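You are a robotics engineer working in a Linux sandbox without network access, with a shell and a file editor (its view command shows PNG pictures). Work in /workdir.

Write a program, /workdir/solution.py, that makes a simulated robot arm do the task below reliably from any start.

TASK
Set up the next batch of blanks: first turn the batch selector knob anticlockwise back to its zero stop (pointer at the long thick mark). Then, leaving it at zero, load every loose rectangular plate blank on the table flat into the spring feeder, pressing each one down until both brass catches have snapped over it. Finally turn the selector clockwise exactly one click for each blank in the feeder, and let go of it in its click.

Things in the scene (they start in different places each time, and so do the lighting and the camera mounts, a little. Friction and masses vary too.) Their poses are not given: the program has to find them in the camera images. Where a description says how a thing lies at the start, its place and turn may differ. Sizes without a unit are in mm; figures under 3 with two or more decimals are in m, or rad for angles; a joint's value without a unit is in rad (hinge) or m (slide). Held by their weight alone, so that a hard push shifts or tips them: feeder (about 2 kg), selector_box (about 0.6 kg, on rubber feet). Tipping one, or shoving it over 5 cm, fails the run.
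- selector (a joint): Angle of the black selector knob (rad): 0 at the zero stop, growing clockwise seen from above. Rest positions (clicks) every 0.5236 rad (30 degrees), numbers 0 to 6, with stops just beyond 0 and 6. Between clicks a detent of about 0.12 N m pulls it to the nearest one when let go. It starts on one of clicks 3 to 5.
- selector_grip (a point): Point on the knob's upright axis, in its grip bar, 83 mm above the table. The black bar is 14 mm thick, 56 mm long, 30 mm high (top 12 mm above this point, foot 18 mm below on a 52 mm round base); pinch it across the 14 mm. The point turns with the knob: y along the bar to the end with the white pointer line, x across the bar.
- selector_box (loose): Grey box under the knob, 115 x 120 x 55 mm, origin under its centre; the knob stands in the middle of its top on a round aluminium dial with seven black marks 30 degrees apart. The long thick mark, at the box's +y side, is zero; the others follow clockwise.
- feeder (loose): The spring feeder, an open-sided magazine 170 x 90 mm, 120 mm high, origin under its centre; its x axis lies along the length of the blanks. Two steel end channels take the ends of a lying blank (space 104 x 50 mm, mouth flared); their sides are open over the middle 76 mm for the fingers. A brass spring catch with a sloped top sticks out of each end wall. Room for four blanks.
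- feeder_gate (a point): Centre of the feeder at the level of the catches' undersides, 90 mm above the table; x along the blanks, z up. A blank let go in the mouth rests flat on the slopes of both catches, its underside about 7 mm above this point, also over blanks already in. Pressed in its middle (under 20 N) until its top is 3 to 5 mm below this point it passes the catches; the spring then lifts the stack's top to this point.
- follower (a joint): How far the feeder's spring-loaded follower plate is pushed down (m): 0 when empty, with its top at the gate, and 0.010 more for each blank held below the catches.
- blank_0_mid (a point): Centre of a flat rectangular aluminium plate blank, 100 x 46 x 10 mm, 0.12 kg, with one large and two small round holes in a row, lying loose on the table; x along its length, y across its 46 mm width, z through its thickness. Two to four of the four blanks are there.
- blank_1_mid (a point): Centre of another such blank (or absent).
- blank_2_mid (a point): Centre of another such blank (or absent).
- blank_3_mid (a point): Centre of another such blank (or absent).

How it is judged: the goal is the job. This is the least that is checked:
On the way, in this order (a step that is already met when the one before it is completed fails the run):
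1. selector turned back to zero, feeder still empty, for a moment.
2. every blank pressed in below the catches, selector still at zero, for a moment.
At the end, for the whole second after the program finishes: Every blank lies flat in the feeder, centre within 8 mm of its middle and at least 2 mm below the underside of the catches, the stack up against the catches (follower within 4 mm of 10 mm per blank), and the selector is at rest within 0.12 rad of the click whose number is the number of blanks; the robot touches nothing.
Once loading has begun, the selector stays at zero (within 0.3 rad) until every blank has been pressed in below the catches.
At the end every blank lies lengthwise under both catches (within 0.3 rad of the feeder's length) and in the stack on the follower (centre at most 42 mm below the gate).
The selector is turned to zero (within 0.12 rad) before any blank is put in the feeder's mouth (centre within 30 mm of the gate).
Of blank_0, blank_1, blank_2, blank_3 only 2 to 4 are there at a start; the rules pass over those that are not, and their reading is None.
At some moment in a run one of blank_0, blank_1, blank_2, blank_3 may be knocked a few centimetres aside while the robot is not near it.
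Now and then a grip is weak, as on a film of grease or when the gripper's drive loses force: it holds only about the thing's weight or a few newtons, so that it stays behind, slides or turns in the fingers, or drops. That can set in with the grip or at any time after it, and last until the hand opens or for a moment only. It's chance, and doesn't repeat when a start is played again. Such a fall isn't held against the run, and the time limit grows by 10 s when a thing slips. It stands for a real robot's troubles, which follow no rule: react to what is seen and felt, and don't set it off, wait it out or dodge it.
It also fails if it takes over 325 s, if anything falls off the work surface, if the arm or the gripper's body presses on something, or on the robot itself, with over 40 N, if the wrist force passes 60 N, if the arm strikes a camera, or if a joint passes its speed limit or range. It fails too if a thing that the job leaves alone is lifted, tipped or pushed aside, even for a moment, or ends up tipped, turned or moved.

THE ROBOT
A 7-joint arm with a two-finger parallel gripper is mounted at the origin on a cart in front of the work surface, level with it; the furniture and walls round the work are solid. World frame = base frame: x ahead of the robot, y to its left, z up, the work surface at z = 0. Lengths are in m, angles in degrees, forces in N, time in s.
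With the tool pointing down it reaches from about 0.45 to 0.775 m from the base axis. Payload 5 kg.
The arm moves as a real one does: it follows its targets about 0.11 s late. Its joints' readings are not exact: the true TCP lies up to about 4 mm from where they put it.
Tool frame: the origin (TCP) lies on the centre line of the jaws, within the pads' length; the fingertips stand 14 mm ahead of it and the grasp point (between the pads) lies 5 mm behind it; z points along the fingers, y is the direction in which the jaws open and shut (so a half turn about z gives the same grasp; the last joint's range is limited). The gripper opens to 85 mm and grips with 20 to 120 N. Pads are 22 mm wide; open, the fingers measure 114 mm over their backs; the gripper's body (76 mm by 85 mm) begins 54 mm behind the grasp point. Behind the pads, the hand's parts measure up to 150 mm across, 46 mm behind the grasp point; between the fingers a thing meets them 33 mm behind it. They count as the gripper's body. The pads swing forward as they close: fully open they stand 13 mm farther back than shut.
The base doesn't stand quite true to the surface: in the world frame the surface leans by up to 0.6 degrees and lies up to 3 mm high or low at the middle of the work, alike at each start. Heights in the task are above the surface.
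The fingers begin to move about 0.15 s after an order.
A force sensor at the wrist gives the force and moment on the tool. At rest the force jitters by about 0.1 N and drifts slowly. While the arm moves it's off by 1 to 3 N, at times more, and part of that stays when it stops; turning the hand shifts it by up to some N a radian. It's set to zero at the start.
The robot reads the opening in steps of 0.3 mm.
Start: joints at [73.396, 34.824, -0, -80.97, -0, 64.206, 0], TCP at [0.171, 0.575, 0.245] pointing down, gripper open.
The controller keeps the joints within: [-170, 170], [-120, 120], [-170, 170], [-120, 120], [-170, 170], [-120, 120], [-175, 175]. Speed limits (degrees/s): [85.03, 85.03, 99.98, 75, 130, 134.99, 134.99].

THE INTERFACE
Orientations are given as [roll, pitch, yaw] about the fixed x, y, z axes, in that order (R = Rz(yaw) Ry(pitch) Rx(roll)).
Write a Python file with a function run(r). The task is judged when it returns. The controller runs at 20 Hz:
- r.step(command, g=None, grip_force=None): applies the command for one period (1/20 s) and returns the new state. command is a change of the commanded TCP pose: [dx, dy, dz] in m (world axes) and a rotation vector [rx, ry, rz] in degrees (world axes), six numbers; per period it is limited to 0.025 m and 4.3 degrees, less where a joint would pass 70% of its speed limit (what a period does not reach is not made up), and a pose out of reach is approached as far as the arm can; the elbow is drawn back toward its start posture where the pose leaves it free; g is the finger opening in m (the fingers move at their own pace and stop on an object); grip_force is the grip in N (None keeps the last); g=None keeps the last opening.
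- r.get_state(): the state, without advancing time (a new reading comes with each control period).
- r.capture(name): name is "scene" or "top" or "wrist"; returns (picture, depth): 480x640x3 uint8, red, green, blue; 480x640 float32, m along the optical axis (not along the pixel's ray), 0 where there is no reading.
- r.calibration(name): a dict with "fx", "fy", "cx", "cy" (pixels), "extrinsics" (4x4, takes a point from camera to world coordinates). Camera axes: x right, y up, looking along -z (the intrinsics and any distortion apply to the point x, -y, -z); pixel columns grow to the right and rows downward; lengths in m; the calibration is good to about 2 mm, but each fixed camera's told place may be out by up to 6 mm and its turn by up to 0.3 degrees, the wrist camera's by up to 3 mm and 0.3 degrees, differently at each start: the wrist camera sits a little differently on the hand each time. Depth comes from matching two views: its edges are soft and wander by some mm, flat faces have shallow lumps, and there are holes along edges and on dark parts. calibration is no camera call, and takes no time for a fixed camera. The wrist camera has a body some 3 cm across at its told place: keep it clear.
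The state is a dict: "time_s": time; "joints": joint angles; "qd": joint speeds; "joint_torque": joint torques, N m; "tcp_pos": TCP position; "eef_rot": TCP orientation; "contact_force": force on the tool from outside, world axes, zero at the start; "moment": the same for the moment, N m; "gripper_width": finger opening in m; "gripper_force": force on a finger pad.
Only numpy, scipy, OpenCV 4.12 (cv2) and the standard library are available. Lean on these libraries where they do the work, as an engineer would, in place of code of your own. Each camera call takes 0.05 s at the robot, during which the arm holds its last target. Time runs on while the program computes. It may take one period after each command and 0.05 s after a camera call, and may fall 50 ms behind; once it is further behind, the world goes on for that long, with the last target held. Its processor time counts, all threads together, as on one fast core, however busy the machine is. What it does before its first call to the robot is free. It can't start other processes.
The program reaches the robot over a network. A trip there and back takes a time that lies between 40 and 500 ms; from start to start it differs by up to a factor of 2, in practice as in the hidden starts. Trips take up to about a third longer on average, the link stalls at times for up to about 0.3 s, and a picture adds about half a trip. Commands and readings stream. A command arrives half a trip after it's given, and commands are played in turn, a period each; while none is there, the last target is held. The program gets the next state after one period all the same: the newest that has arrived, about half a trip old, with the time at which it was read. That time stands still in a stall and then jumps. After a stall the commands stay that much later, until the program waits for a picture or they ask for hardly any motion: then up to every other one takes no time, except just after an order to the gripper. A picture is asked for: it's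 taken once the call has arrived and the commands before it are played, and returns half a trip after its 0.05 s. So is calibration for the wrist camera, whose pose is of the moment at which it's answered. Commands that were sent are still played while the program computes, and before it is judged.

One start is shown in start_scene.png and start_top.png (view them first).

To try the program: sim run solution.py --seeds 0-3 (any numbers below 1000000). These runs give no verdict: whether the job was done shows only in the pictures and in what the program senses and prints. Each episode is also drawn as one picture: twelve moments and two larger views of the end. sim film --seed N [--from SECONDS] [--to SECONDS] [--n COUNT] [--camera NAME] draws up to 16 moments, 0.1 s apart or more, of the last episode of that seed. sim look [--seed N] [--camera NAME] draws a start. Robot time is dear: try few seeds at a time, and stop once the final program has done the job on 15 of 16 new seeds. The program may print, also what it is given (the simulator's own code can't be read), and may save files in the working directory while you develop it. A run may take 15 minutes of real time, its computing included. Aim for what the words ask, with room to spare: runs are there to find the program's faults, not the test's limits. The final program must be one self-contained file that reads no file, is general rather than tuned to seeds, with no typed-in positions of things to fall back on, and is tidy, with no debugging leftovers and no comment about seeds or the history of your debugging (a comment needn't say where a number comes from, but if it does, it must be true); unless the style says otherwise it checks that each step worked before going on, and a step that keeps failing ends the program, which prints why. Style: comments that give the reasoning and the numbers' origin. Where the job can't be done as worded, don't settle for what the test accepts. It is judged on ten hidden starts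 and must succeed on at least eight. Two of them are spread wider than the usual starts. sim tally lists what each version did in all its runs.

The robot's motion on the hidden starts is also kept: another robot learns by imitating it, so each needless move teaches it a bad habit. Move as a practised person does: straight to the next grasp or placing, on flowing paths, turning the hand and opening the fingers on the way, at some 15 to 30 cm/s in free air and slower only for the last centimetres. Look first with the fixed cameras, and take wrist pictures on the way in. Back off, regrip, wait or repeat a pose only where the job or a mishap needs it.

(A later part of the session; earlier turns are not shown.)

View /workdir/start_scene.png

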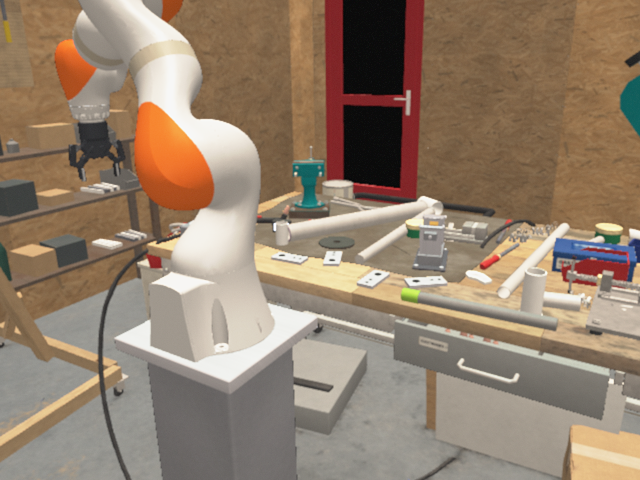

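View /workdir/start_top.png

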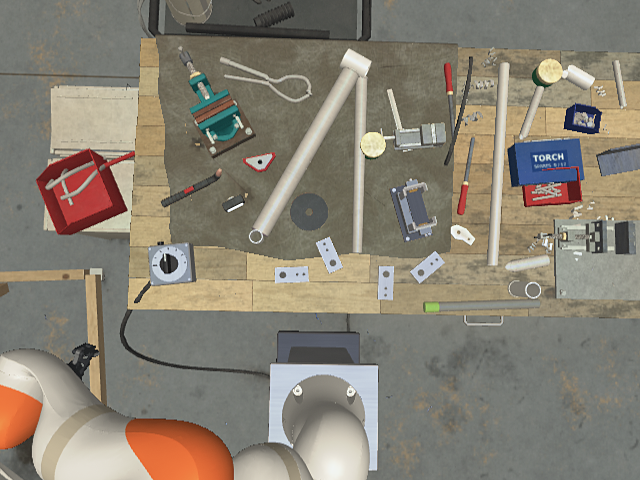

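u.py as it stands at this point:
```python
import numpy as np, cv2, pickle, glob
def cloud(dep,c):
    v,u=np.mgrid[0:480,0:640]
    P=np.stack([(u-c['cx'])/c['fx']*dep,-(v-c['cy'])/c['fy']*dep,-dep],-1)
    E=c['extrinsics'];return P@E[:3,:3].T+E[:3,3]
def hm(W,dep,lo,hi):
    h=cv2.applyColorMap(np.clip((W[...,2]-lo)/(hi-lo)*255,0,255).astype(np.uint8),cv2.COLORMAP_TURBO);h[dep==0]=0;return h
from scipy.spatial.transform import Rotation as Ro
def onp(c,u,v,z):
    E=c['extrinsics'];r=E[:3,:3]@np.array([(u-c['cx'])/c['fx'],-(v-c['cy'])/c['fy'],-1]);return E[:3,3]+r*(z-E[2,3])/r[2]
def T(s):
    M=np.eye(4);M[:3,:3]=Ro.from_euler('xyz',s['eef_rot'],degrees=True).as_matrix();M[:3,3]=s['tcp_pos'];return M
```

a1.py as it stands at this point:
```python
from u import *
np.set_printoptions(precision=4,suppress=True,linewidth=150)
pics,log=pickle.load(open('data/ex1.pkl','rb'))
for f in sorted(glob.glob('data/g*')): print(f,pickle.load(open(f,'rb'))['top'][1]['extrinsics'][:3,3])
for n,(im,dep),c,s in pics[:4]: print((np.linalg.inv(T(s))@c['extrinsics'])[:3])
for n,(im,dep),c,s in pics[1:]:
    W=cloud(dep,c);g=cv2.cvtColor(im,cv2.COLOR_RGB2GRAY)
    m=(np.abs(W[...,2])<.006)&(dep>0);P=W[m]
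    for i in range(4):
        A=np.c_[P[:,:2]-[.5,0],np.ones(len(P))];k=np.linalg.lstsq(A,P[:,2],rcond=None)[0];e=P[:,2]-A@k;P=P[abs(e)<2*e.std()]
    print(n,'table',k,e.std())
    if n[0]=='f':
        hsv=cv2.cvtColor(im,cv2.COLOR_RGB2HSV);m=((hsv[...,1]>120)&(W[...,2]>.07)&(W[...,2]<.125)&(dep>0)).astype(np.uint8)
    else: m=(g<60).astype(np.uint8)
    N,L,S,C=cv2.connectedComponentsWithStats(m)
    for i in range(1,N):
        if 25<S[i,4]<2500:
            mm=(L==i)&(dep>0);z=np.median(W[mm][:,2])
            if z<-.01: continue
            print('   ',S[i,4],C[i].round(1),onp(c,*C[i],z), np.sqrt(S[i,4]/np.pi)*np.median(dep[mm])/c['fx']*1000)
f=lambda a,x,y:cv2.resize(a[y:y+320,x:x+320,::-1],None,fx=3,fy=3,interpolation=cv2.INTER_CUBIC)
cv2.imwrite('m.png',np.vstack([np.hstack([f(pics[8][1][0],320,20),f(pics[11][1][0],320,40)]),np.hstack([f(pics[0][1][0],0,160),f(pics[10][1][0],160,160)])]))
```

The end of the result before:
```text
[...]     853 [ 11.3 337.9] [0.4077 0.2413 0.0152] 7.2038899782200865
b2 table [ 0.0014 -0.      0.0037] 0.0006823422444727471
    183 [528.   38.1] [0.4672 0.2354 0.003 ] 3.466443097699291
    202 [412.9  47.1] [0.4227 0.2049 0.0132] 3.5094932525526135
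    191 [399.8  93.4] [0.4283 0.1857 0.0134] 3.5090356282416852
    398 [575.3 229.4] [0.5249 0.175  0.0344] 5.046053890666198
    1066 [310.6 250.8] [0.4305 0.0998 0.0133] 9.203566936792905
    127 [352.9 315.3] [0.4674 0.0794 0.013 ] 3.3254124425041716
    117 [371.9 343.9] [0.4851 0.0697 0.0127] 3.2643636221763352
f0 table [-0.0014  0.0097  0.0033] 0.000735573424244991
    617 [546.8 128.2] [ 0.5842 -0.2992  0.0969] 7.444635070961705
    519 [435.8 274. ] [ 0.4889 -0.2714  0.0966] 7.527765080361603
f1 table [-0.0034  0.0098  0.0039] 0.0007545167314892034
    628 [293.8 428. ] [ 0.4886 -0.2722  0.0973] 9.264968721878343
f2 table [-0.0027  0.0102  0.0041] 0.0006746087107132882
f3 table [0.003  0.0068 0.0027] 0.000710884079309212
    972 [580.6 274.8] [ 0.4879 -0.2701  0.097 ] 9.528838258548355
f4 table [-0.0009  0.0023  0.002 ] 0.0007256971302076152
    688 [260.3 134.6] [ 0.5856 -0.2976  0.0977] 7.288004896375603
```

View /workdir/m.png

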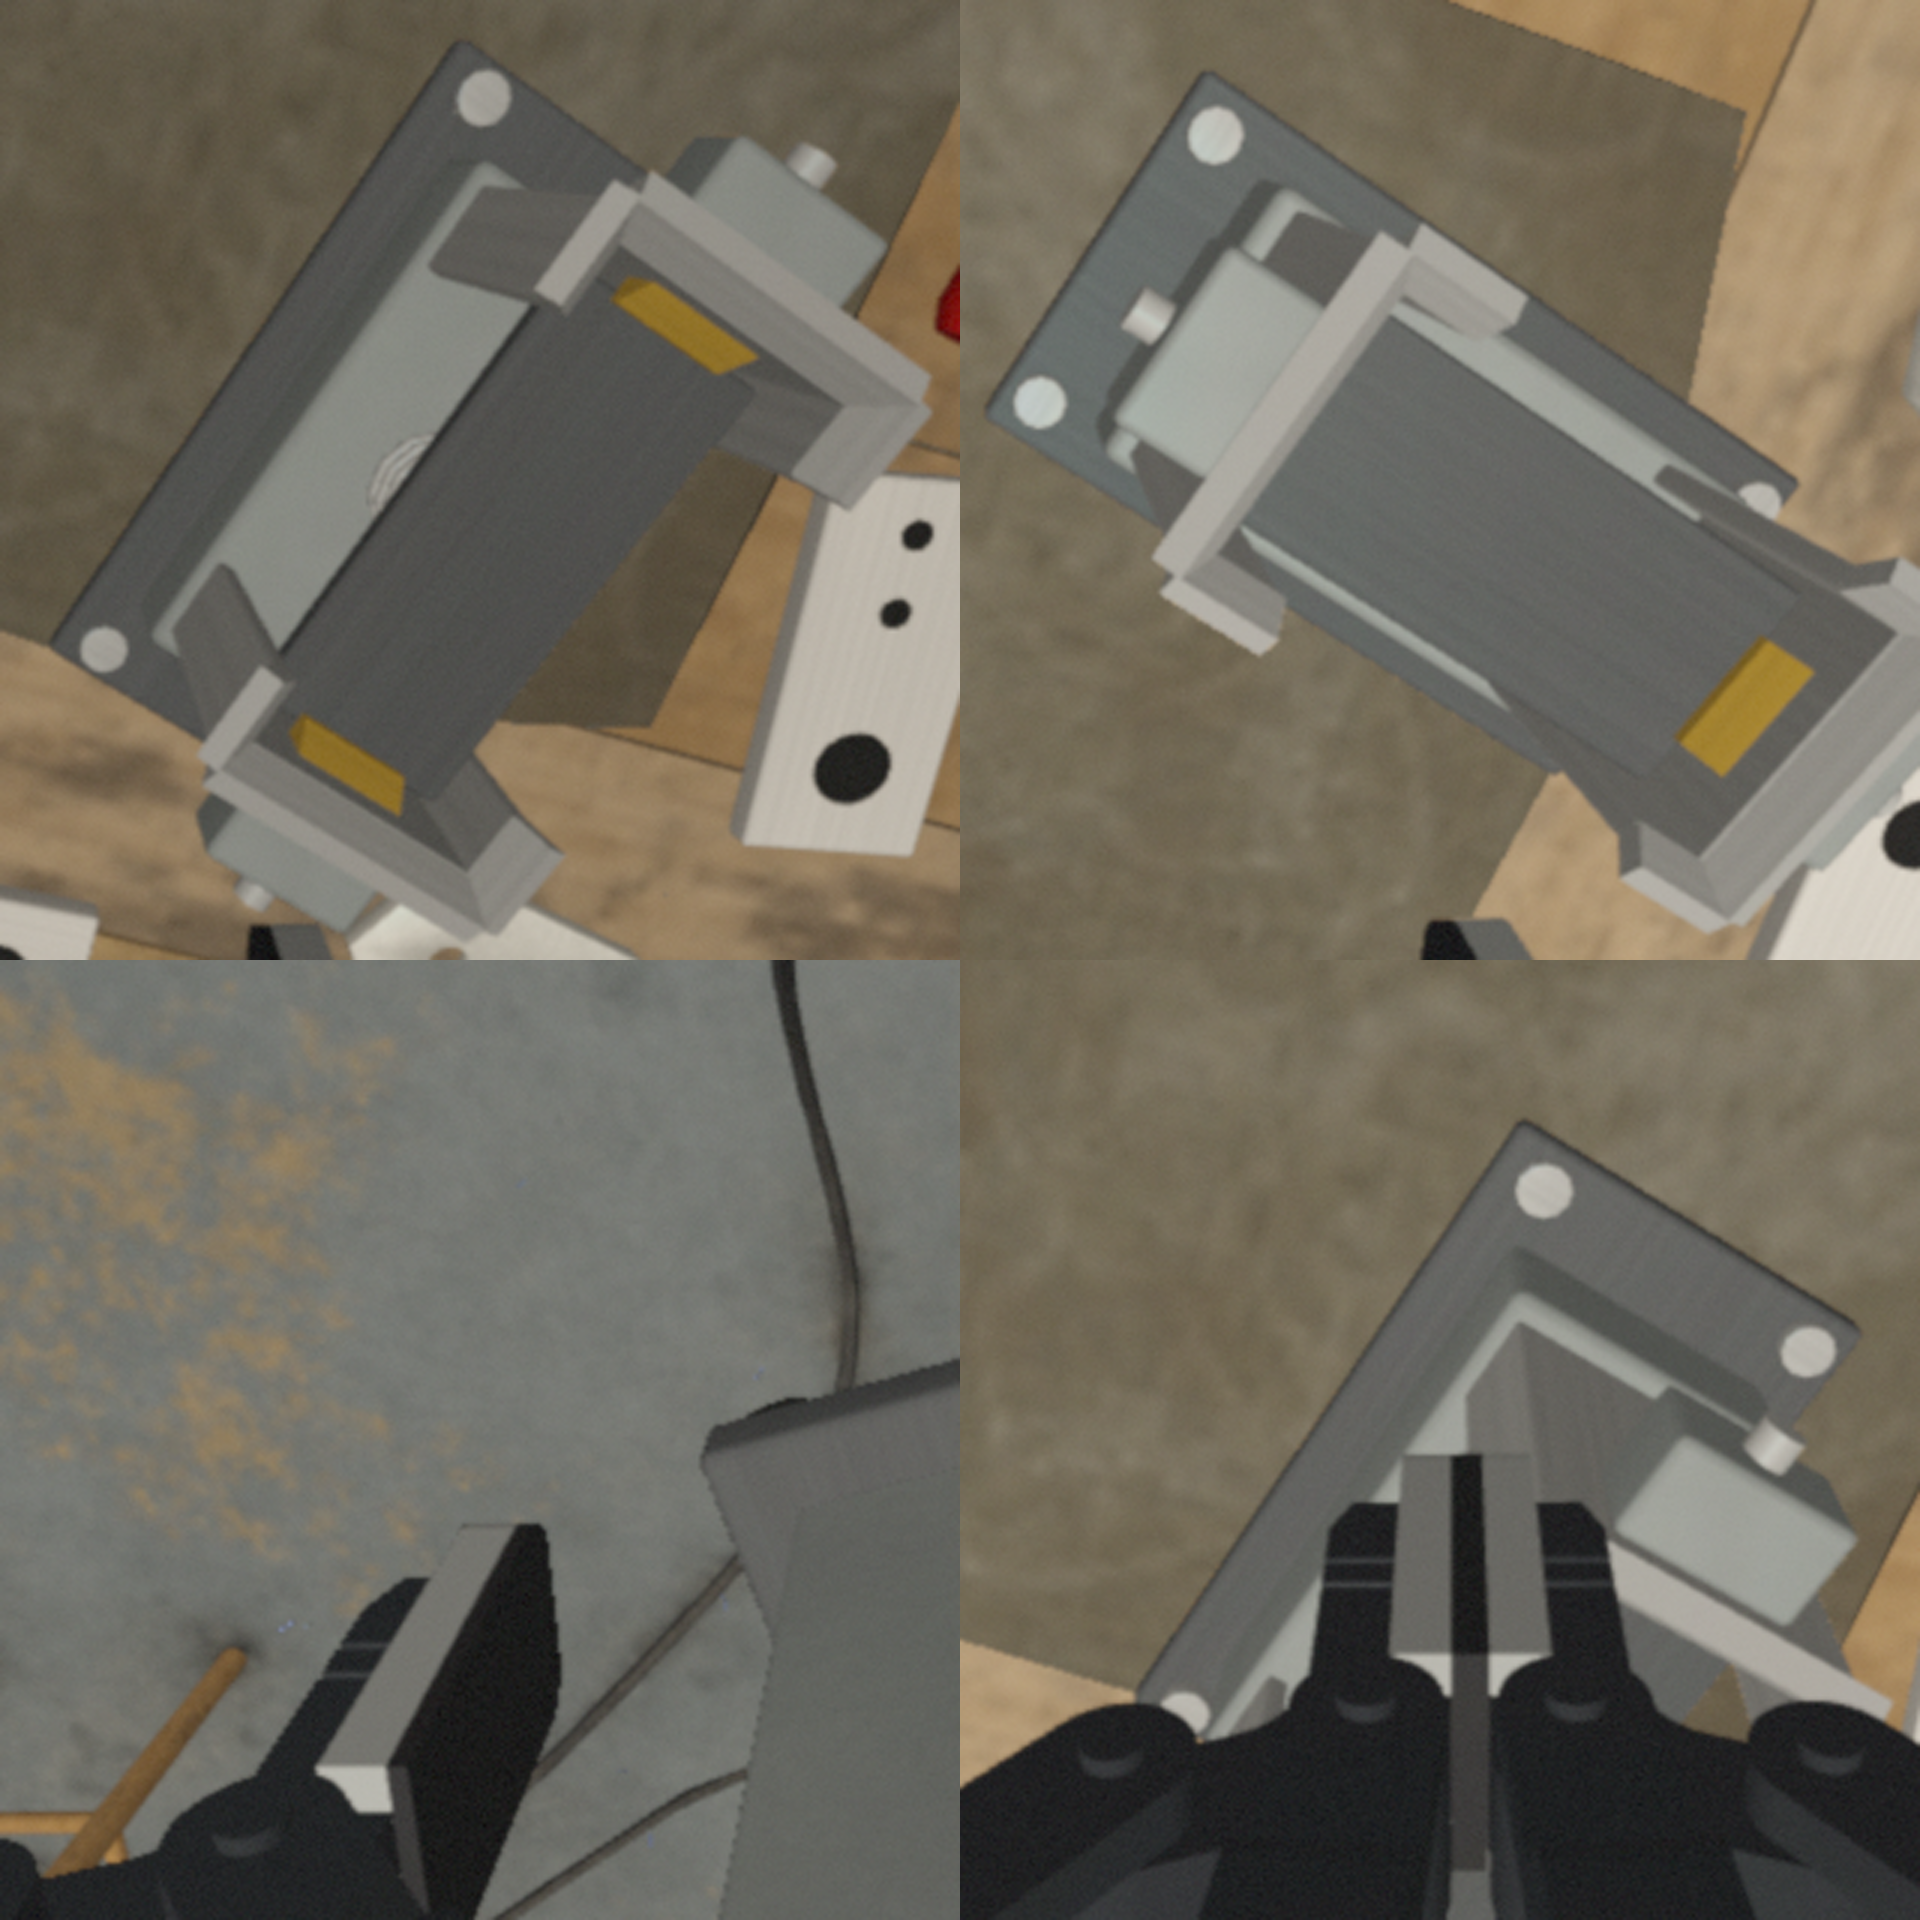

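```bash
cd /workdir; cat > a2.py <<'E'
from u import *
from scipy.ndimage import map_coordinates
from scipy.optimize import least_squares
np.set_printoptions(precision=4,suppress=True,linewidth=150)
pics,log=pickle.load(open('data/ex1.pkl','rb'))
def edges(w,tip):
    h=w/2;out=[]
    t=np.linspace(.1,.9,12)[:,None]
    for s in (-1,1):
        for a,b,n in [((.011,h,tip),(-.011,h,tip),(0,-1,0)),((-.011,h,tip),(-.011,h,tip-.02),(0,-1,0)),((.011,h+.002,tip),(.011,h+.002,tip-.036),(0,1,0)),((.011,h,tip),(.011,h+.002,tip),(0,0,1))]:
            a,b,n=[np.array(x)*[1,s,1] for x in (a,b,n)]
            P=a+t*(b-a);out.append(np.stack([P-n*.0003,P+n*.0003]))
    return np.concatenate(out,1)
def fit(im,c,M,w,tip):
    g=cv2.GaussianBlur(cv2.cvtColor(im,cv2.COLOR_RGB2GRAY).astype(np.float32).clip(0,80),(0,0),.8)
    P=edges(w,tip);best=np.zeros(3)
    for step,n in ((.0006,9),(.0002,4),(.00005,4)):
        G=best+step*np.mgrid[-n:n+1,-n:n+1,-n:n+1].reshape(3,-1).T
        Q=(P[None]-M[:3,3]-G[:,None,None])@M[:3,:3]
        u=c['cx']+c['fx']*Q[...,0]/-Q[...,2];v=c['cy']-c['fy']*Q[...,1]/-Q[...,2]
        I=map_coordinates(g,[v,u],order=1,mode='nearest');sc=(I[:,1]-I[:,0]).mean(1);k=sc.argmax();best=G[k]
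    return best,sc[k],u[k],v[k]
for n,(im,dep),c,s in pics:
    M=np.linalg.inv(T(s))@c['extrinsics'];w=s['gripper_width']
    if w<.01: continue
    tip=.014-.05715*(.995-np.sqrt(1-(w/2/.05715-.098)**2))
    b,sc,u,v=fit(im,c,M,w,tip);print(n,w,round(tip,4),b*1000,sc)
    if n=='start':
        o=cv2.resize(im[320:,60:600,::-1],None,fx=3.5,fy=3.5)
        for x,y in zip(u.mean(0),v.mean(0)): cv2.circle(o,(int((x-60+.5)*3.5),int((y-320+.5)*3.5)),1,(0,0,255),-1)
        cv2.imwrite('m.png',o)
        W=cloud(dep,dict(c,extrinsics=M))
        for p in [(160,360),(145,385),(125,415),(490,360),(510,385),(530,415)]: print(p,np.median(W[p[1]-2:p[1]+3,p[0]-2:p[0]+3].reshape(-1,3),0)+b)
for i in range(10,20):
    import subprocess
    f=subprocess.check_output(f'sim look --seed {i} --camera wrist',shell=True).decode().split()[-1]
    im=cv2.imread(f)[...,::-1].copy();c,s=pics[0][2:];M=np.linalg.inv(T(s))@c['extrinsics']
    b,sc,u,v=fit(im,c,M,.0855,.0006);print(i,b*1000,sc)
E
python3 a2.py
```

View /workdir/m.png

```text
start 0.08552599999999999 0.0006 [ 2.4  -2.05  2.8 ] 19.393473
(160, 360) [ 0.0125 -0.0455 -0.0087]
(145, 385) [ 0.012  -0.0461 -0.0194]
(125, 415) [ 0.0119 -0.0467 -0.0308]
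(490, 360) [ 0.0122  0.0435 -0.0082]
(510, 385) [ 0.0123  0.0448 -0.0198]
(530, 415) [ 0.0118  0.0457 -0.0306]
sel0 0.08552599999999999 0.0006 [ 2.  -2.2  3.9] 22.141464
sel1 0.045058999999999995 0.0117 [ 2.2  -1.95  3.65] 26.84447
sel2 0.045058999999999995 0.0117 [ 2.2  -1.95  3.8 ] 28.432367
sel3 0.045058999999999995 0.0117 [ 2.4  -2.    3.35] 27.259802
b0 0.061992 0.0083 [ 2.15 -2.    3.6 ] 26.55272
b1 0.061992 0.0083 [ 2.15 -2.    3.55] 25.78566
b2 0.061992 0.0083 [ 2.1  -2.    3.55] 26.762817
f0 0.045919999999999996 0.0116 [ 2.  -2.   4.1] 27.160233
f1 0.045919999999999996 0.0116 [ 2.3  -2.    3.45] 24.007156
f3 0.084952 0.0008 [ 2.15 -2.05  3.55] 21.070929
f4 0.084952 0.0008 [ 2.2  -2.15  3.5 ] 19.27437
10 [2.6 0.8 0.8] 20.880095
11 [ 3.3  -1.85  0.75] 18.043772
12 [-0.8 -0.8  2.9] 21.724945
13 [ 0.75 -2.45  3.4 ] 17.51608
14 [ 1.9 -1.8  3.1] 17.016634
15 [-0.05  1.7   4.2 ] 15.8240385
16 [ 1.7  -0.5   2.85] 14.282878
17 [-1.55 -0.55  2.9 ] 19.275148
18 [ 2.25 -1.4   4.1 ] 20.849806
19 [1.25 0.55 1.4 ] 14.937772
```

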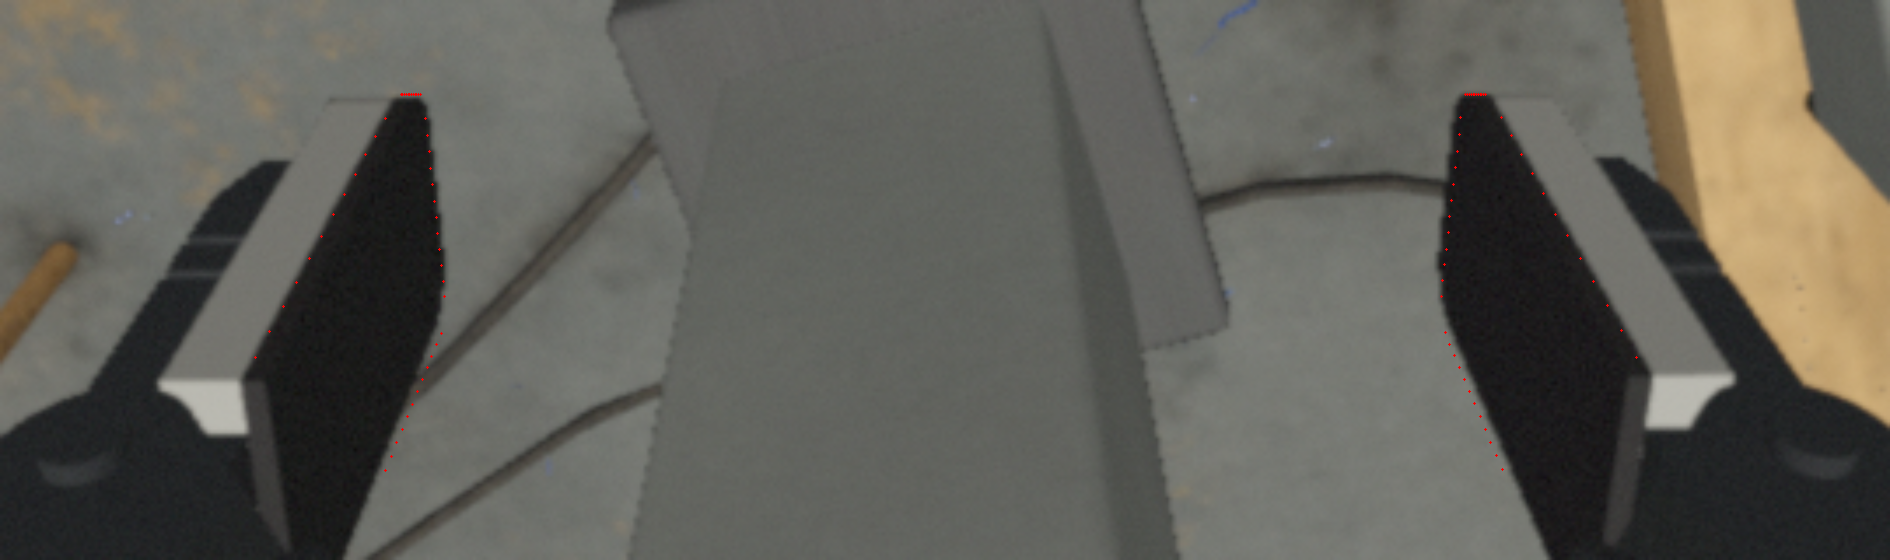

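```bash
cd /workdir; cat > a3.py <<'E'
from u import *
from scipy.optimize import least_squares
np.set_printoptions(precision=4,suppress=True,linewidth=150)
pics,log=pickle.load(open('data/ex1.pkl','rb'))
obs=[];pts=[]
for k,(n,(im,dep),c,s) in enumerate(pics):
    if n=='start':continue
    W=cloud(dep,c);g=cv2.cvtColor(im,cv2.COLOR_RGB2GRAY)
    N,L,S,C=cv2.connectedComponentsWithStats((g<100).astype(np.uint8))
    for i in range(1,N):
        x,y,w,h,a=S[i]
        if not 20<a<2500 or x<3 or y<3 or x+w>637 or y+h>477: continue
        m=(L==i).astype(np.uint8);ring=(cv2.dilate(m,np.ones((9,9)))>0)&~(cv2.dilate(m,np.ones((5,5)))>0)
        hsv=cv2.cvtColor(im,cv2.COLOR_RGB2HSV)
        if np.percentile(g[ring],10)<140 or np.median(hsv[ring][:,1])>40: continue
        mm=cv2.dilate(m,np.ones((5,5)))>0;wt=np.clip(np.median(g[ring])-g[mm].astype(float),0,None);vv,uu=np.nonzero(mm);u,v=(uu*wt).sum()/wt.sum(),(vv*wt).sum()/wt.sum()
        z=np.median(W[ring&(dep>0)][:,2]);P=onp(c,u,v,z);d=-(np.linalg.inv(c['extrinsics'])@np.r_[P,1])[2]
        j=[j for j,p in enumerate(pts) if np.linalg.norm(p-P)<.007]
        if not j: pts.append(P);j=[len(pts)-1]
        obs.append((k,j[0],u,v,d))
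obs=np.array(obs);print(len(obs),len(pts))
c=pics[0][2];M0=np.linalg.inv(T(pics[0][3]))@c['extrinsics']
Ts=np.array([T(p[3]) for p in pics])
def res(x,free):
    p=x[:10]*free;M=M0.copy();M[:3,3]+=[p[0],p[1],0];M[:3,:3]=M0[:3,:3]@Ro.from_rotvec(p[2:5]).as_matrix()
    E=Ts[obs[:,0].astype(int)]@M;P=x[10:].reshape(-1,3)[obs[:,1].astype(int)]
    Q=np.einsum('nji,nj->ni',E[:,:3,:3],P-E[:,:3,3]);d=-Q[:,2];a,b=Q[:,0]/d,-Q[:,1]/d;k=(1+p[5]*(a*a+b*b))*(1+p[6])
    return np.r_[c['cx']+c['fx']*a*k-obs[:,2],c['cy']+c['fy']*b*k-obs[:,3],(d*(1+p[7])-obs[:,4])*1000,x[:10]*(1-free)]
for free in ([1]*5+[0]*5,[1]*6+[0]*4,[1]*8+[0]*2):
    free=np.array(free);r=least_squares(res,np.r_[np.zeros(10),np.ravel(pts)],args=(free,),loss='soft_l1',x_scale=.001)
    print(r.x[:2]*1000,np.degrees(r.x[2:5]),r.x[5:8],r.fun[:-10].reshape(3,-1).std(1))
P=r.x[10:].reshape(-1,3)
for j,p in enumerate(P): print(j,p*1000,(obs[:,1]==j).sum())
E
python3 a3.py
```

```text
59 19
[ 0.8594 -1.7404] [ 0.136  -0.0961 -0.4892] [-0. -0.  0.] [0.2095 0.2115 0.2677]
[ 0.8004 -1.934 ] [ 0.153  -0.1365 -0.5028] [ 0.0082 -0.     -0.    ] [0.1821 0.1865 0.245 ]
[ 0.6223 -1.8298] [ 0.1371 -0.1158 -0.4945] [-0.0016  0.0006  0.0026] [0.1539 0.1753 0.2313]
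0 [423.6287 459.8295  63.2519] 4
1 [407.0312 475.3409  63.7083] 4
2 [430.2547 438.0356  63.2509] 4
3 [384.9536 477.5539  63.6036] 3
4 [425.0782 415.8244  62.9966] 4
5 [409.4984 399.2071  63.0359] 4
6 [387.6923 392.5774  63.0047] 4
7 [421.7438 205.2973  14.2666] 5
8 [427.0947 186.0277  14.117 ] 4
9 [410.627  245.8394  14.5944] 2
10 [482.7791  69.7486  13.2344] 3
11 [465.3277  79.5712  13.2917] 3
12 [428.7896 100.1766  13.5425] 3
13 [ 554.0821 -413.525    10.3697] 4
14 [ 534.5544 -417.1972   10.4485] 3
15 [ 493.1489 -425.1008   10.5181] 1
16 [ 374.337  -185.7298   12.186 ] 2
17 [ 376.2608 -227.6124   11.7298] 1
18 [ 373.9987 -166.0907   12.9484] 1
```

```bash
cd /workdir; cat > a4.py <<'E'
from u import *
from scipy.ndimage import map_coordinates
from scipy.optimize import least_squares
np.set_printoptions(precision=2,suppress=True,linewidth=150)
pics,log=pickle.load(open('data/ex1.pkl','rb'))
c=pics[0][2];M=np.linalg.inv(T(pics[0][3]))@c['extrinsics']
M[:3,3]+=[.0007,-.00185,0];M[:3,:3]=M[:3,:3]@Ro.from_rotvec(np.radians([.137,-.116,-.495])).as_matrix()
def pr(P):
    Q=(P-M[:3,3])@M[:3,:3];return np.stack([c['cx']+c['fx']*Q[...,0]/-Q[...,2],c['cy']-c['fy']*Q[...,1]/-Q[...,2]],-1)
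def edges(p):
    xf,xb,h,st,tip,y0=p;out=[];t=np.linspace(.15,.85,12)[:,None]
    for s in (-1,1):
        for a,b,n in [((xf,h,tip),(xb,h,tip),(0,-1,0)),((xb,h,tip),(xb,h,tip-.02),(0,-1,0)),((xf,h+st,tip),(xf,h+st,tip-.036),(0,1,0)),((xf,h,tip),(xf,h+st,tip),(0,0,1))]:
            a,b,n=[np.array(x)*[1,s,1] for x in (a,b,n)]
            P=a+t*(b-a)+[0,y0,0];U=pr(P);d=U[-1]-U[0];d=np.array([d[1],-d[0]])/np.linalg.norm(d)
            d*=np.sign(d@(pr(P[0]+n*.001)-U[0]));out.append(np.c_[U,np.tile(d,(12,1))])
    return np.vstack(out)
for n,(im,dep),_,s in pics:
    w=s['gripper_width']
    if w<.01: continue
    tip=.014-.05715*(.995-np.sqrt(1-(w/2/.05715-.098)**2))
    g=cv2.GaussianBlur(cv2.cvtColor(im,cv2.COLOR_RGB2GRAY).astype(np.float32),(0,0),.7)
    p=np.array([.0095,-.011,w/2,.002,tip-.0035,0])
    for it in range(4):
        e=edges(p);o=np.arange(-6,6.01,.25);I=map_coordinates(g,[e[:,1,None]+o*e[:,3,None],e[:,0,None]+o*e[:,2,None]],order=3)
        k=np.gradient(I.clip(0,110),axis=1).argmax(1);U=e[:,:2]+o[k,None]*e[:,2:]
        r=least_squares(lambda p:((edges(p)[:,:2]-U)*e[:,2:]).sum(1),p,loss='cauchy',f_scale=.4,x_scale=.001);p=r.x
    W=cloud(dep,dict(c,extrinsics=M));m=(dep>0)&(abs(abs(W[...,1])-w/2-.0045)<.0015)&(W[...,2]<tip-.01)&(W[...,2]>tip-.036)&(W[...,0]>.005)
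    print(n,round(w*500,2),round(tip*1000,1),p*1000,np.median(abs(r.fun)).round(2),np.median(W[m][:,0]).round(4))
E
python3 a4.py
```

```text
start 42.76 0.6 [-1179185.33 -1453183.37   658465.34    40189.79  1977807.04    10214.53] 0.12 0.0104
sel0 42.76 0.6 [-182230.97 -223272.04  101030.97    6694.01  303264.44    1365.98] 0.15 0.0105
sel1 22.53 11.7 [-18124.35 -22757.62   5362.16    498.73  32954.31    151.88] 0.19 0.0107
sel2 22.53 11.7 [ 67.9   63.44   5.19   0.47 -97.18  -0.43] 0.25 0.0105
sel3 22.53 11.7 [ 69.07  64.88   4.84   0.45 -99.29  -0.44] 0.26 0.0105
b0 31.0 8.3 [ 62.24  57.87   9.44   0.32 -87.83  -0.38] 0.18 0.0105
b1 31.0 8.3 [ 62.19  56.23   9.48   0.68 -87.68  -0.38] 0.19 0.0104
b2 31.0 8.3 [  72.62   70.43    5.21    0.33 -106.4    -0.46] 1.14 0.0103
f0 22.96 11.6 [ 68.69  64.45   5.07   0.45 -98.64  -0.44] 0.2 0.0106
f1 22.96 11.6 [-295.9  -390.03  114.84    9.98  563.58    2.55] 0.13 0.0107
f3 42.48 0.8 [ 194678.91  277701.09 -111770.77  -12807.82 -327326.83   -1821.47] 0.64 0.0105
f4 42.48 0.8 [ 66.06  61.41  10.73   0.73 -96.78  -0.43] 0.25 0.0104
```

```bash
cd /workdir; sed -i 's/lambda p:((edges(p)\[:,:2\]-U)\*e\[:,2:\]).sum(1)/lambda p:np.r_[((edges(p)[:,:2]-U)*e[:,2:]).sum(1),(p[2]-w\/2)*1e6]/; s/p=np.array(\[.0095,-.011,w\/2,.002,tip-.0035,0\])/p=np.array([.0095,-.011,w\/2,.002,tip-.002,0])/' a4.py; python3 a4.py;  sed 's/(p\[2\]-w\/2)\*1e6/(p[0]-.0105)*1e6/' a4.py | python3 -
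```

```text
start 42.76 0.6 [  8.93 -10.99  42.76   2.6   -0.76  -0.03] 0.24 0.0104
sel0 42.76 0.6 [  8.97 -10.93  42.76   2.58  -0.84  -0.02] 0.24 0.0105
sel1 22.53 11.7 [  9.   -10.75  22.53   2.1    9.84   0.06] 0.25 0.0107
sel2 22.53 11.7 [  9.18 -10.74  22.53   2.03   9.54   0.05] 0.27 0.0105
sel3 22.53 11.7 [  9.01 -10.59  22.53   2.11   9.88   0.07] 0.24 0.0105
b0 31.0 8.3 [  9.25 -10.63  31.     2.25   6.48   0.04] 0.24 0.0105
b1 31.0 8.3 [  9.23 -10.68  31.     2.25   6.5    0.04] 0.23 0.0104
b2 31.0 8.3 [  9.24 -10.51  31.     2.23   6.47   0.05] 0.17 0.0103
f0 22.96 11.6 [  9.28 -10.54  22.96   2.09   9.15   0.06] 0.25 0.0106
f1 22.96 11.6 [  9.05 -10.6   22.96   2.17   9.34   0.08] 0.24 0.0107
f3 42.48 0.8 [  9.23 -10.72  42.48   2.51  -1.15  -0.03] 0.24 0.0105
f4 42.48 0.8 [  9.08 -10.65  42.48   2.59  -0.97  -0.01] 0.26 0.0104
start 42.76 0.6 [10.5  -9.02 41.87  2.57 -3.4  -0.03] 0.24 0.0104
sel0 42.76 0.6 [10.5  -9.05 41.91  2.54 -3.4  -0.03] 0.24 0.0105
sel1 22.53 11.7 [10.5  -8.83 22.09  2.07  7.11  0.05] 0.24 0.0107
sel2 22.53 11.7 [10.5  -9.03 22.14  2.01  7.13  0.05] 0.26 0.0105
sel3 22.53 11.7 [10.5  -8.78 22.09  2.05  7.17  0.06] 0.25 0.0105
b0 31.0 8.3 [10.5  -9.08 30.49  2.21  4.26  0.03] 0.24 0.0105
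b1 31.0 8.3 [10.5  -8.68 30.35  2.34  3.63  0.03] 0.25 0.0104
b2 31.0 8.3 [10.5  -8.92 30.48  2.21  4.23  0.04] 0.2 0.0103
f0 22.96 11.6 [10.5  -8.96 22.59  2.06  6.93  0.04] 0.24 0.0106
f1 22.96 11.6 [10.5  -9.22 22.62  2.03  7.31  0.07] 0.24 0.0107
f3 42.48 0.8 [10.5  -9.13 41.77  2.47 -3.28 -0.05] 0.24 0.0105
f4 42.48 0.8 [10.5  -8.85 41.68  2.57 -3.34 -0.02] 0.25 0.0104
```

```bash
cd /workdir; cat > a5.py <<'E'
from u import *
from scipy.optimize import least_squares
from scipy.spatial import ConvexHull
np.set_printoptions(precision=2,suppress=True,linewidth=150)
pics,log=pickle.load(open('data/ex1.pkl','rb'))
c=pics[0][2];M=np.linalg.inv(T(pics[0][3]))@c['extrinsics']
M[:3,3]+=[.0007,-.00185,0];M[:3,:3]=M[:3,:3]@Ro.from_rotvec(np.radians([.137,-.116,-.495])).as_matrix()
V={n:(im,dep,dict(c,extrinsics=T(s)@M)) for n,(im,dep),_,s in pics}
def pr(P,c):
    E=c['extrinsics'];Q=(P-E[:3,3])@E[:3,:3];return np.stack([c['cx']+c['fx']*Q[...,0]/-Q[...,2],c['cy']-c['fy']*Q[...,1]/-Q[...,2]],-1)
P=np.array([[407.0312,475.3409],[423.6287,459.8295],[430.2547,438.0356],[425.0782,415.8244],[409.4984,399.2071],[387.6923,392.5774]])
r=least_squares(lambda x:np.linalg.norm(P-x[:2],axis=1)-x[2],[385,437,44]);print(r.x,np.linalg.norm(r.x[:2]-[384.9536,477.5539]))
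# blank outline
im,dep,cc=V['b1'];a=np.array([428.79,100.18,13.5])/1e3;b=np.array([482.78,69.75,13.23])/1e3;ex=(b-a)/np.linalg.norm(b-a)
from scipy.ndimage import map_coordinates
for e,o in((ex,a),(np.cross([0,0,1],ex),a+ex*.025)):
    t=np.arange(-.04,.09,.0001);U=pr(o+t[:,None]*e,cc);I=map_coordinates(im[...,2].astype(float),U.T[::-1],order=1);k=np.nonzero(np.diff(I>125))[0];print(t[k]*1000)
# wedge
obs=[]
for n in ('f0','f1','f3','f4'):
    im,dep,cc=V[n];W=cloud(dep,cc);hsv=cv2.cvtColor(im,cv2.COLOR_RGB2HSV)
    m=((hsv[...,1]>100)&(W[...,2]>.07)&(W[...,2]<.115)&(dep>0)).astype(np.uint8)
    N,L,S,C=cv2.connectedComponentsWithStats(cv2.morphologyEx(m,cv2.MORPH_CLOSE,np.ones((3,3))))
    for i in range(1,N):
        if S[i,4]>300: obs.append((cc,np.argwhere(L==i)[:,::-1],1 if onp(cc,*C[i],.097)[0]>.54 else -1,C[i]));print(n,np.median(hsv[L==i],0),np.median(im[L==i],0))
D=np.array([[np.cos(a),np.sin(a)] for a in np.arange(24)*np.pi/12])
def wedge(p,s):
    x,y,z,yaw,xi,hw,hi,ht=p
    Q=np.array([[s*a,b,h] for a,h in((xi,0),(xi,hi),(.052,ht),(.052,0)) for b in(-hw,hw)])
    return Ro.from_euler('z',yaw).apply(Q)+[x,y,z]
def res(p): return np.concatenate([(pr(wedge(p,s),cc)@D.T).max(0)-(U@D.T).max(0)-.3 for cc,U,s,_ in obs])
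r=least_squares(res,[.537,-.285,.091,-.28,.046,.012,.001,.01],x_scale=.001,loss='soft_l1');print(r.x*1000,r.fun.std());p=r.x
for cc,U,s,C in obs: print((onp(cc,*C,p[2]+.005)-p[:3])@Ro.from_euler('z',p[3]).as_matrix()*1000)
ims=[]
for n in ('f0','f3'):
    im,dep,cc=V[n];W=(cloud(dep,cc)[dep>0]-p[:3])@Ro.from_euler('z',p[3]).as_matrix()
    print('follower',np.median(W[(abs(W[:,0])<.03)&(abs(W[:,1])<.015)&(W[:,2]>-.02)][:,2])*1000)
    o=np.full((700,1100,3),255,np.uint8)
    for sel,a,oy in ((abs(W[:,1])<.008,0,200),((abs(abs(W[:,0])-.045)<.004),1,550)):
        for q in W[sel]: cv2.circle(o,(int(550+q[a]*5000),int(oy-q[2]*5000)),0,(0,0,0))
    for k in range(-100,101,10): cv2.line(o,(550+k*5,0),(550+k*5,700),(200,200,255))
    for k in range(0,700,50): cv2.line(o,(0,k),(1100,k),(200,200,255))
    ims.append(o)
cv2.imwrite('m.png',np.vstack(ims))
w=[(s['time_s'],s['gripper_width']) for _,s in log];print([(round(t,2),round(x*1000)) for t,x in w if 23.5<t<25.2 or 22.6<t<23.6])
E
python3 a5.py
```

View /workdir/m.png

```bash
cd /workdir; mkdir -p looks; for s in $(seq 20 59); do f=$(sim look --seed $s --camera top | awk '{print $2}'); mv $f looks/top_$s.png; done; python3 -c "
import cv2,glob,numpy as np
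im=[cv2.imread(f)[150:330,120:520] for f in sorted(glob.glob('looks/top*'))]
cv2.imwrite('m2.png',np.vstack([np.hstack(im[i:i+5]) for i in range(0,40,5)]))"
```

View /workdir/m2.png

```text
[386.28 436.56  43.99] 41.01627499214154
[-23.4 -10.3  10.1  37.8  46.   57.9  66.   75.6]
[-22.2  22.9]
f0 [ 21. 183. 142.] [142. 112.  40.]
f0 [ 21. 183. 139.] [139. 109.  39.]
f1 [ 21. 178. 159.] [159. 128.  48.]
f3 [ 21. 179. 163.] [163. 130.  48.]
f4 [ 22. 177. 175.] [175. 142.  54.]
[ 536.85 -284.29   91.33 -296.42   47.11   11.86    4.56   11.32] 0.3599270760099014
[49.7   0.18  5.  ]
[-49.82  -0.06   5.  ]
[-49.99   0.11   5.  ]
[-50.3   -0.09   5.  ]
[49.96 -0.17  5.  ]
follower -1.1745918800697002
follower -0.6011782198205168
[(22.72, 46), (22.77, 46), (22.82, 46), (22.85, 46), (22.91, 42), (22.96, 35), (23.02, 26), (23.07, 19), (23.12, 11), (23.17, 4), (23.21, 0), (23.26, 0), (23.32, 0), (23.37, 0), (23.42, 0), (23.68, 0), (23.73, 0), (23.78, 0), (23.81, 0), (23.88, 2), (23.93, 9), (23.98, 16), (24.03, 25), (24.06, 28), (24.06, 28), (24.06, 28), (24.06, 28), (24.06, 28), (24.32, 68), (24.38, 76), (24.43, 81), (24.47, 85), (24.5, 85), (24.58, 85), (24.62, 85), (24.68, 85), (24.73, 85), (24.78, 85), (24.82, 85), (24.88, 85), (24.93, 85), (24.98, 85), (25.03, 85), (25.08, 85), (25.13, 85), (25.18, 85)]
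```

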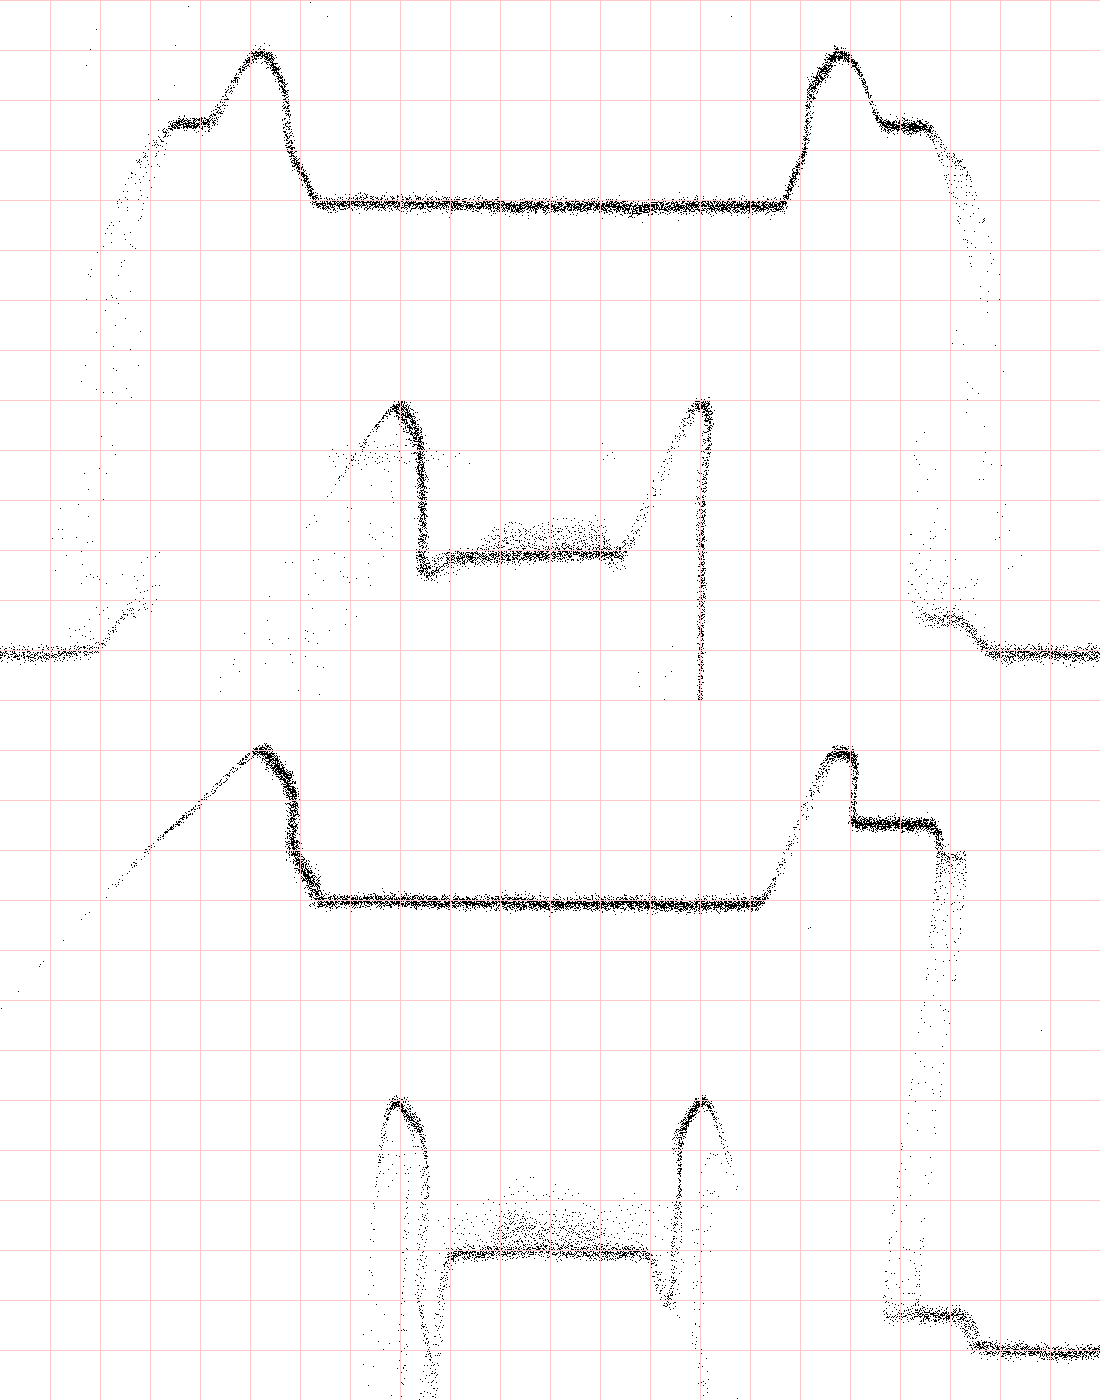

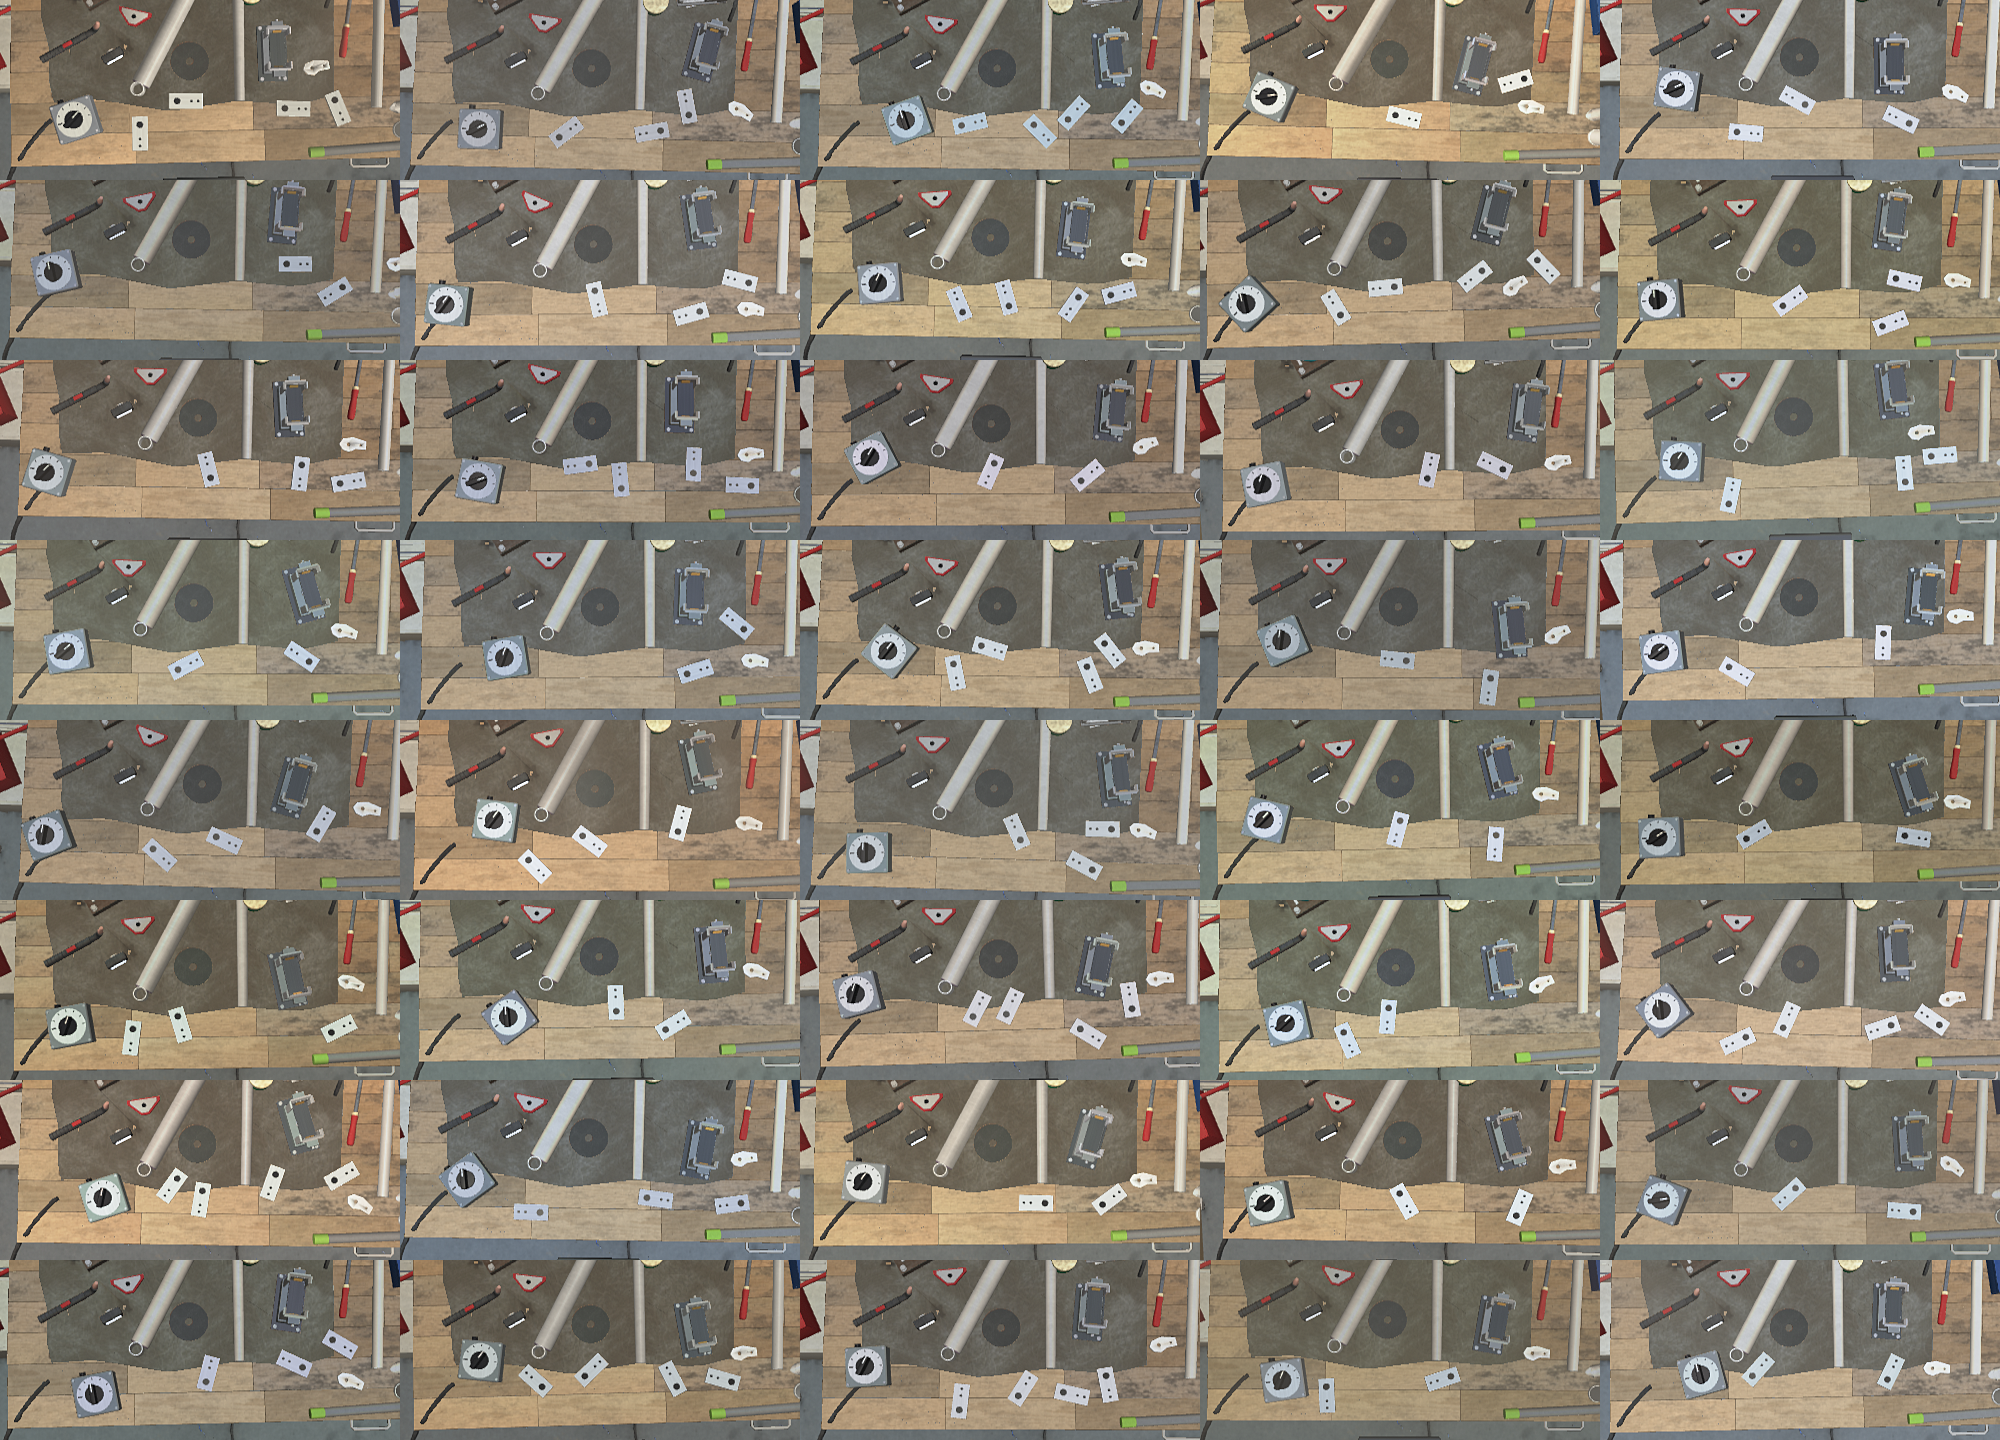

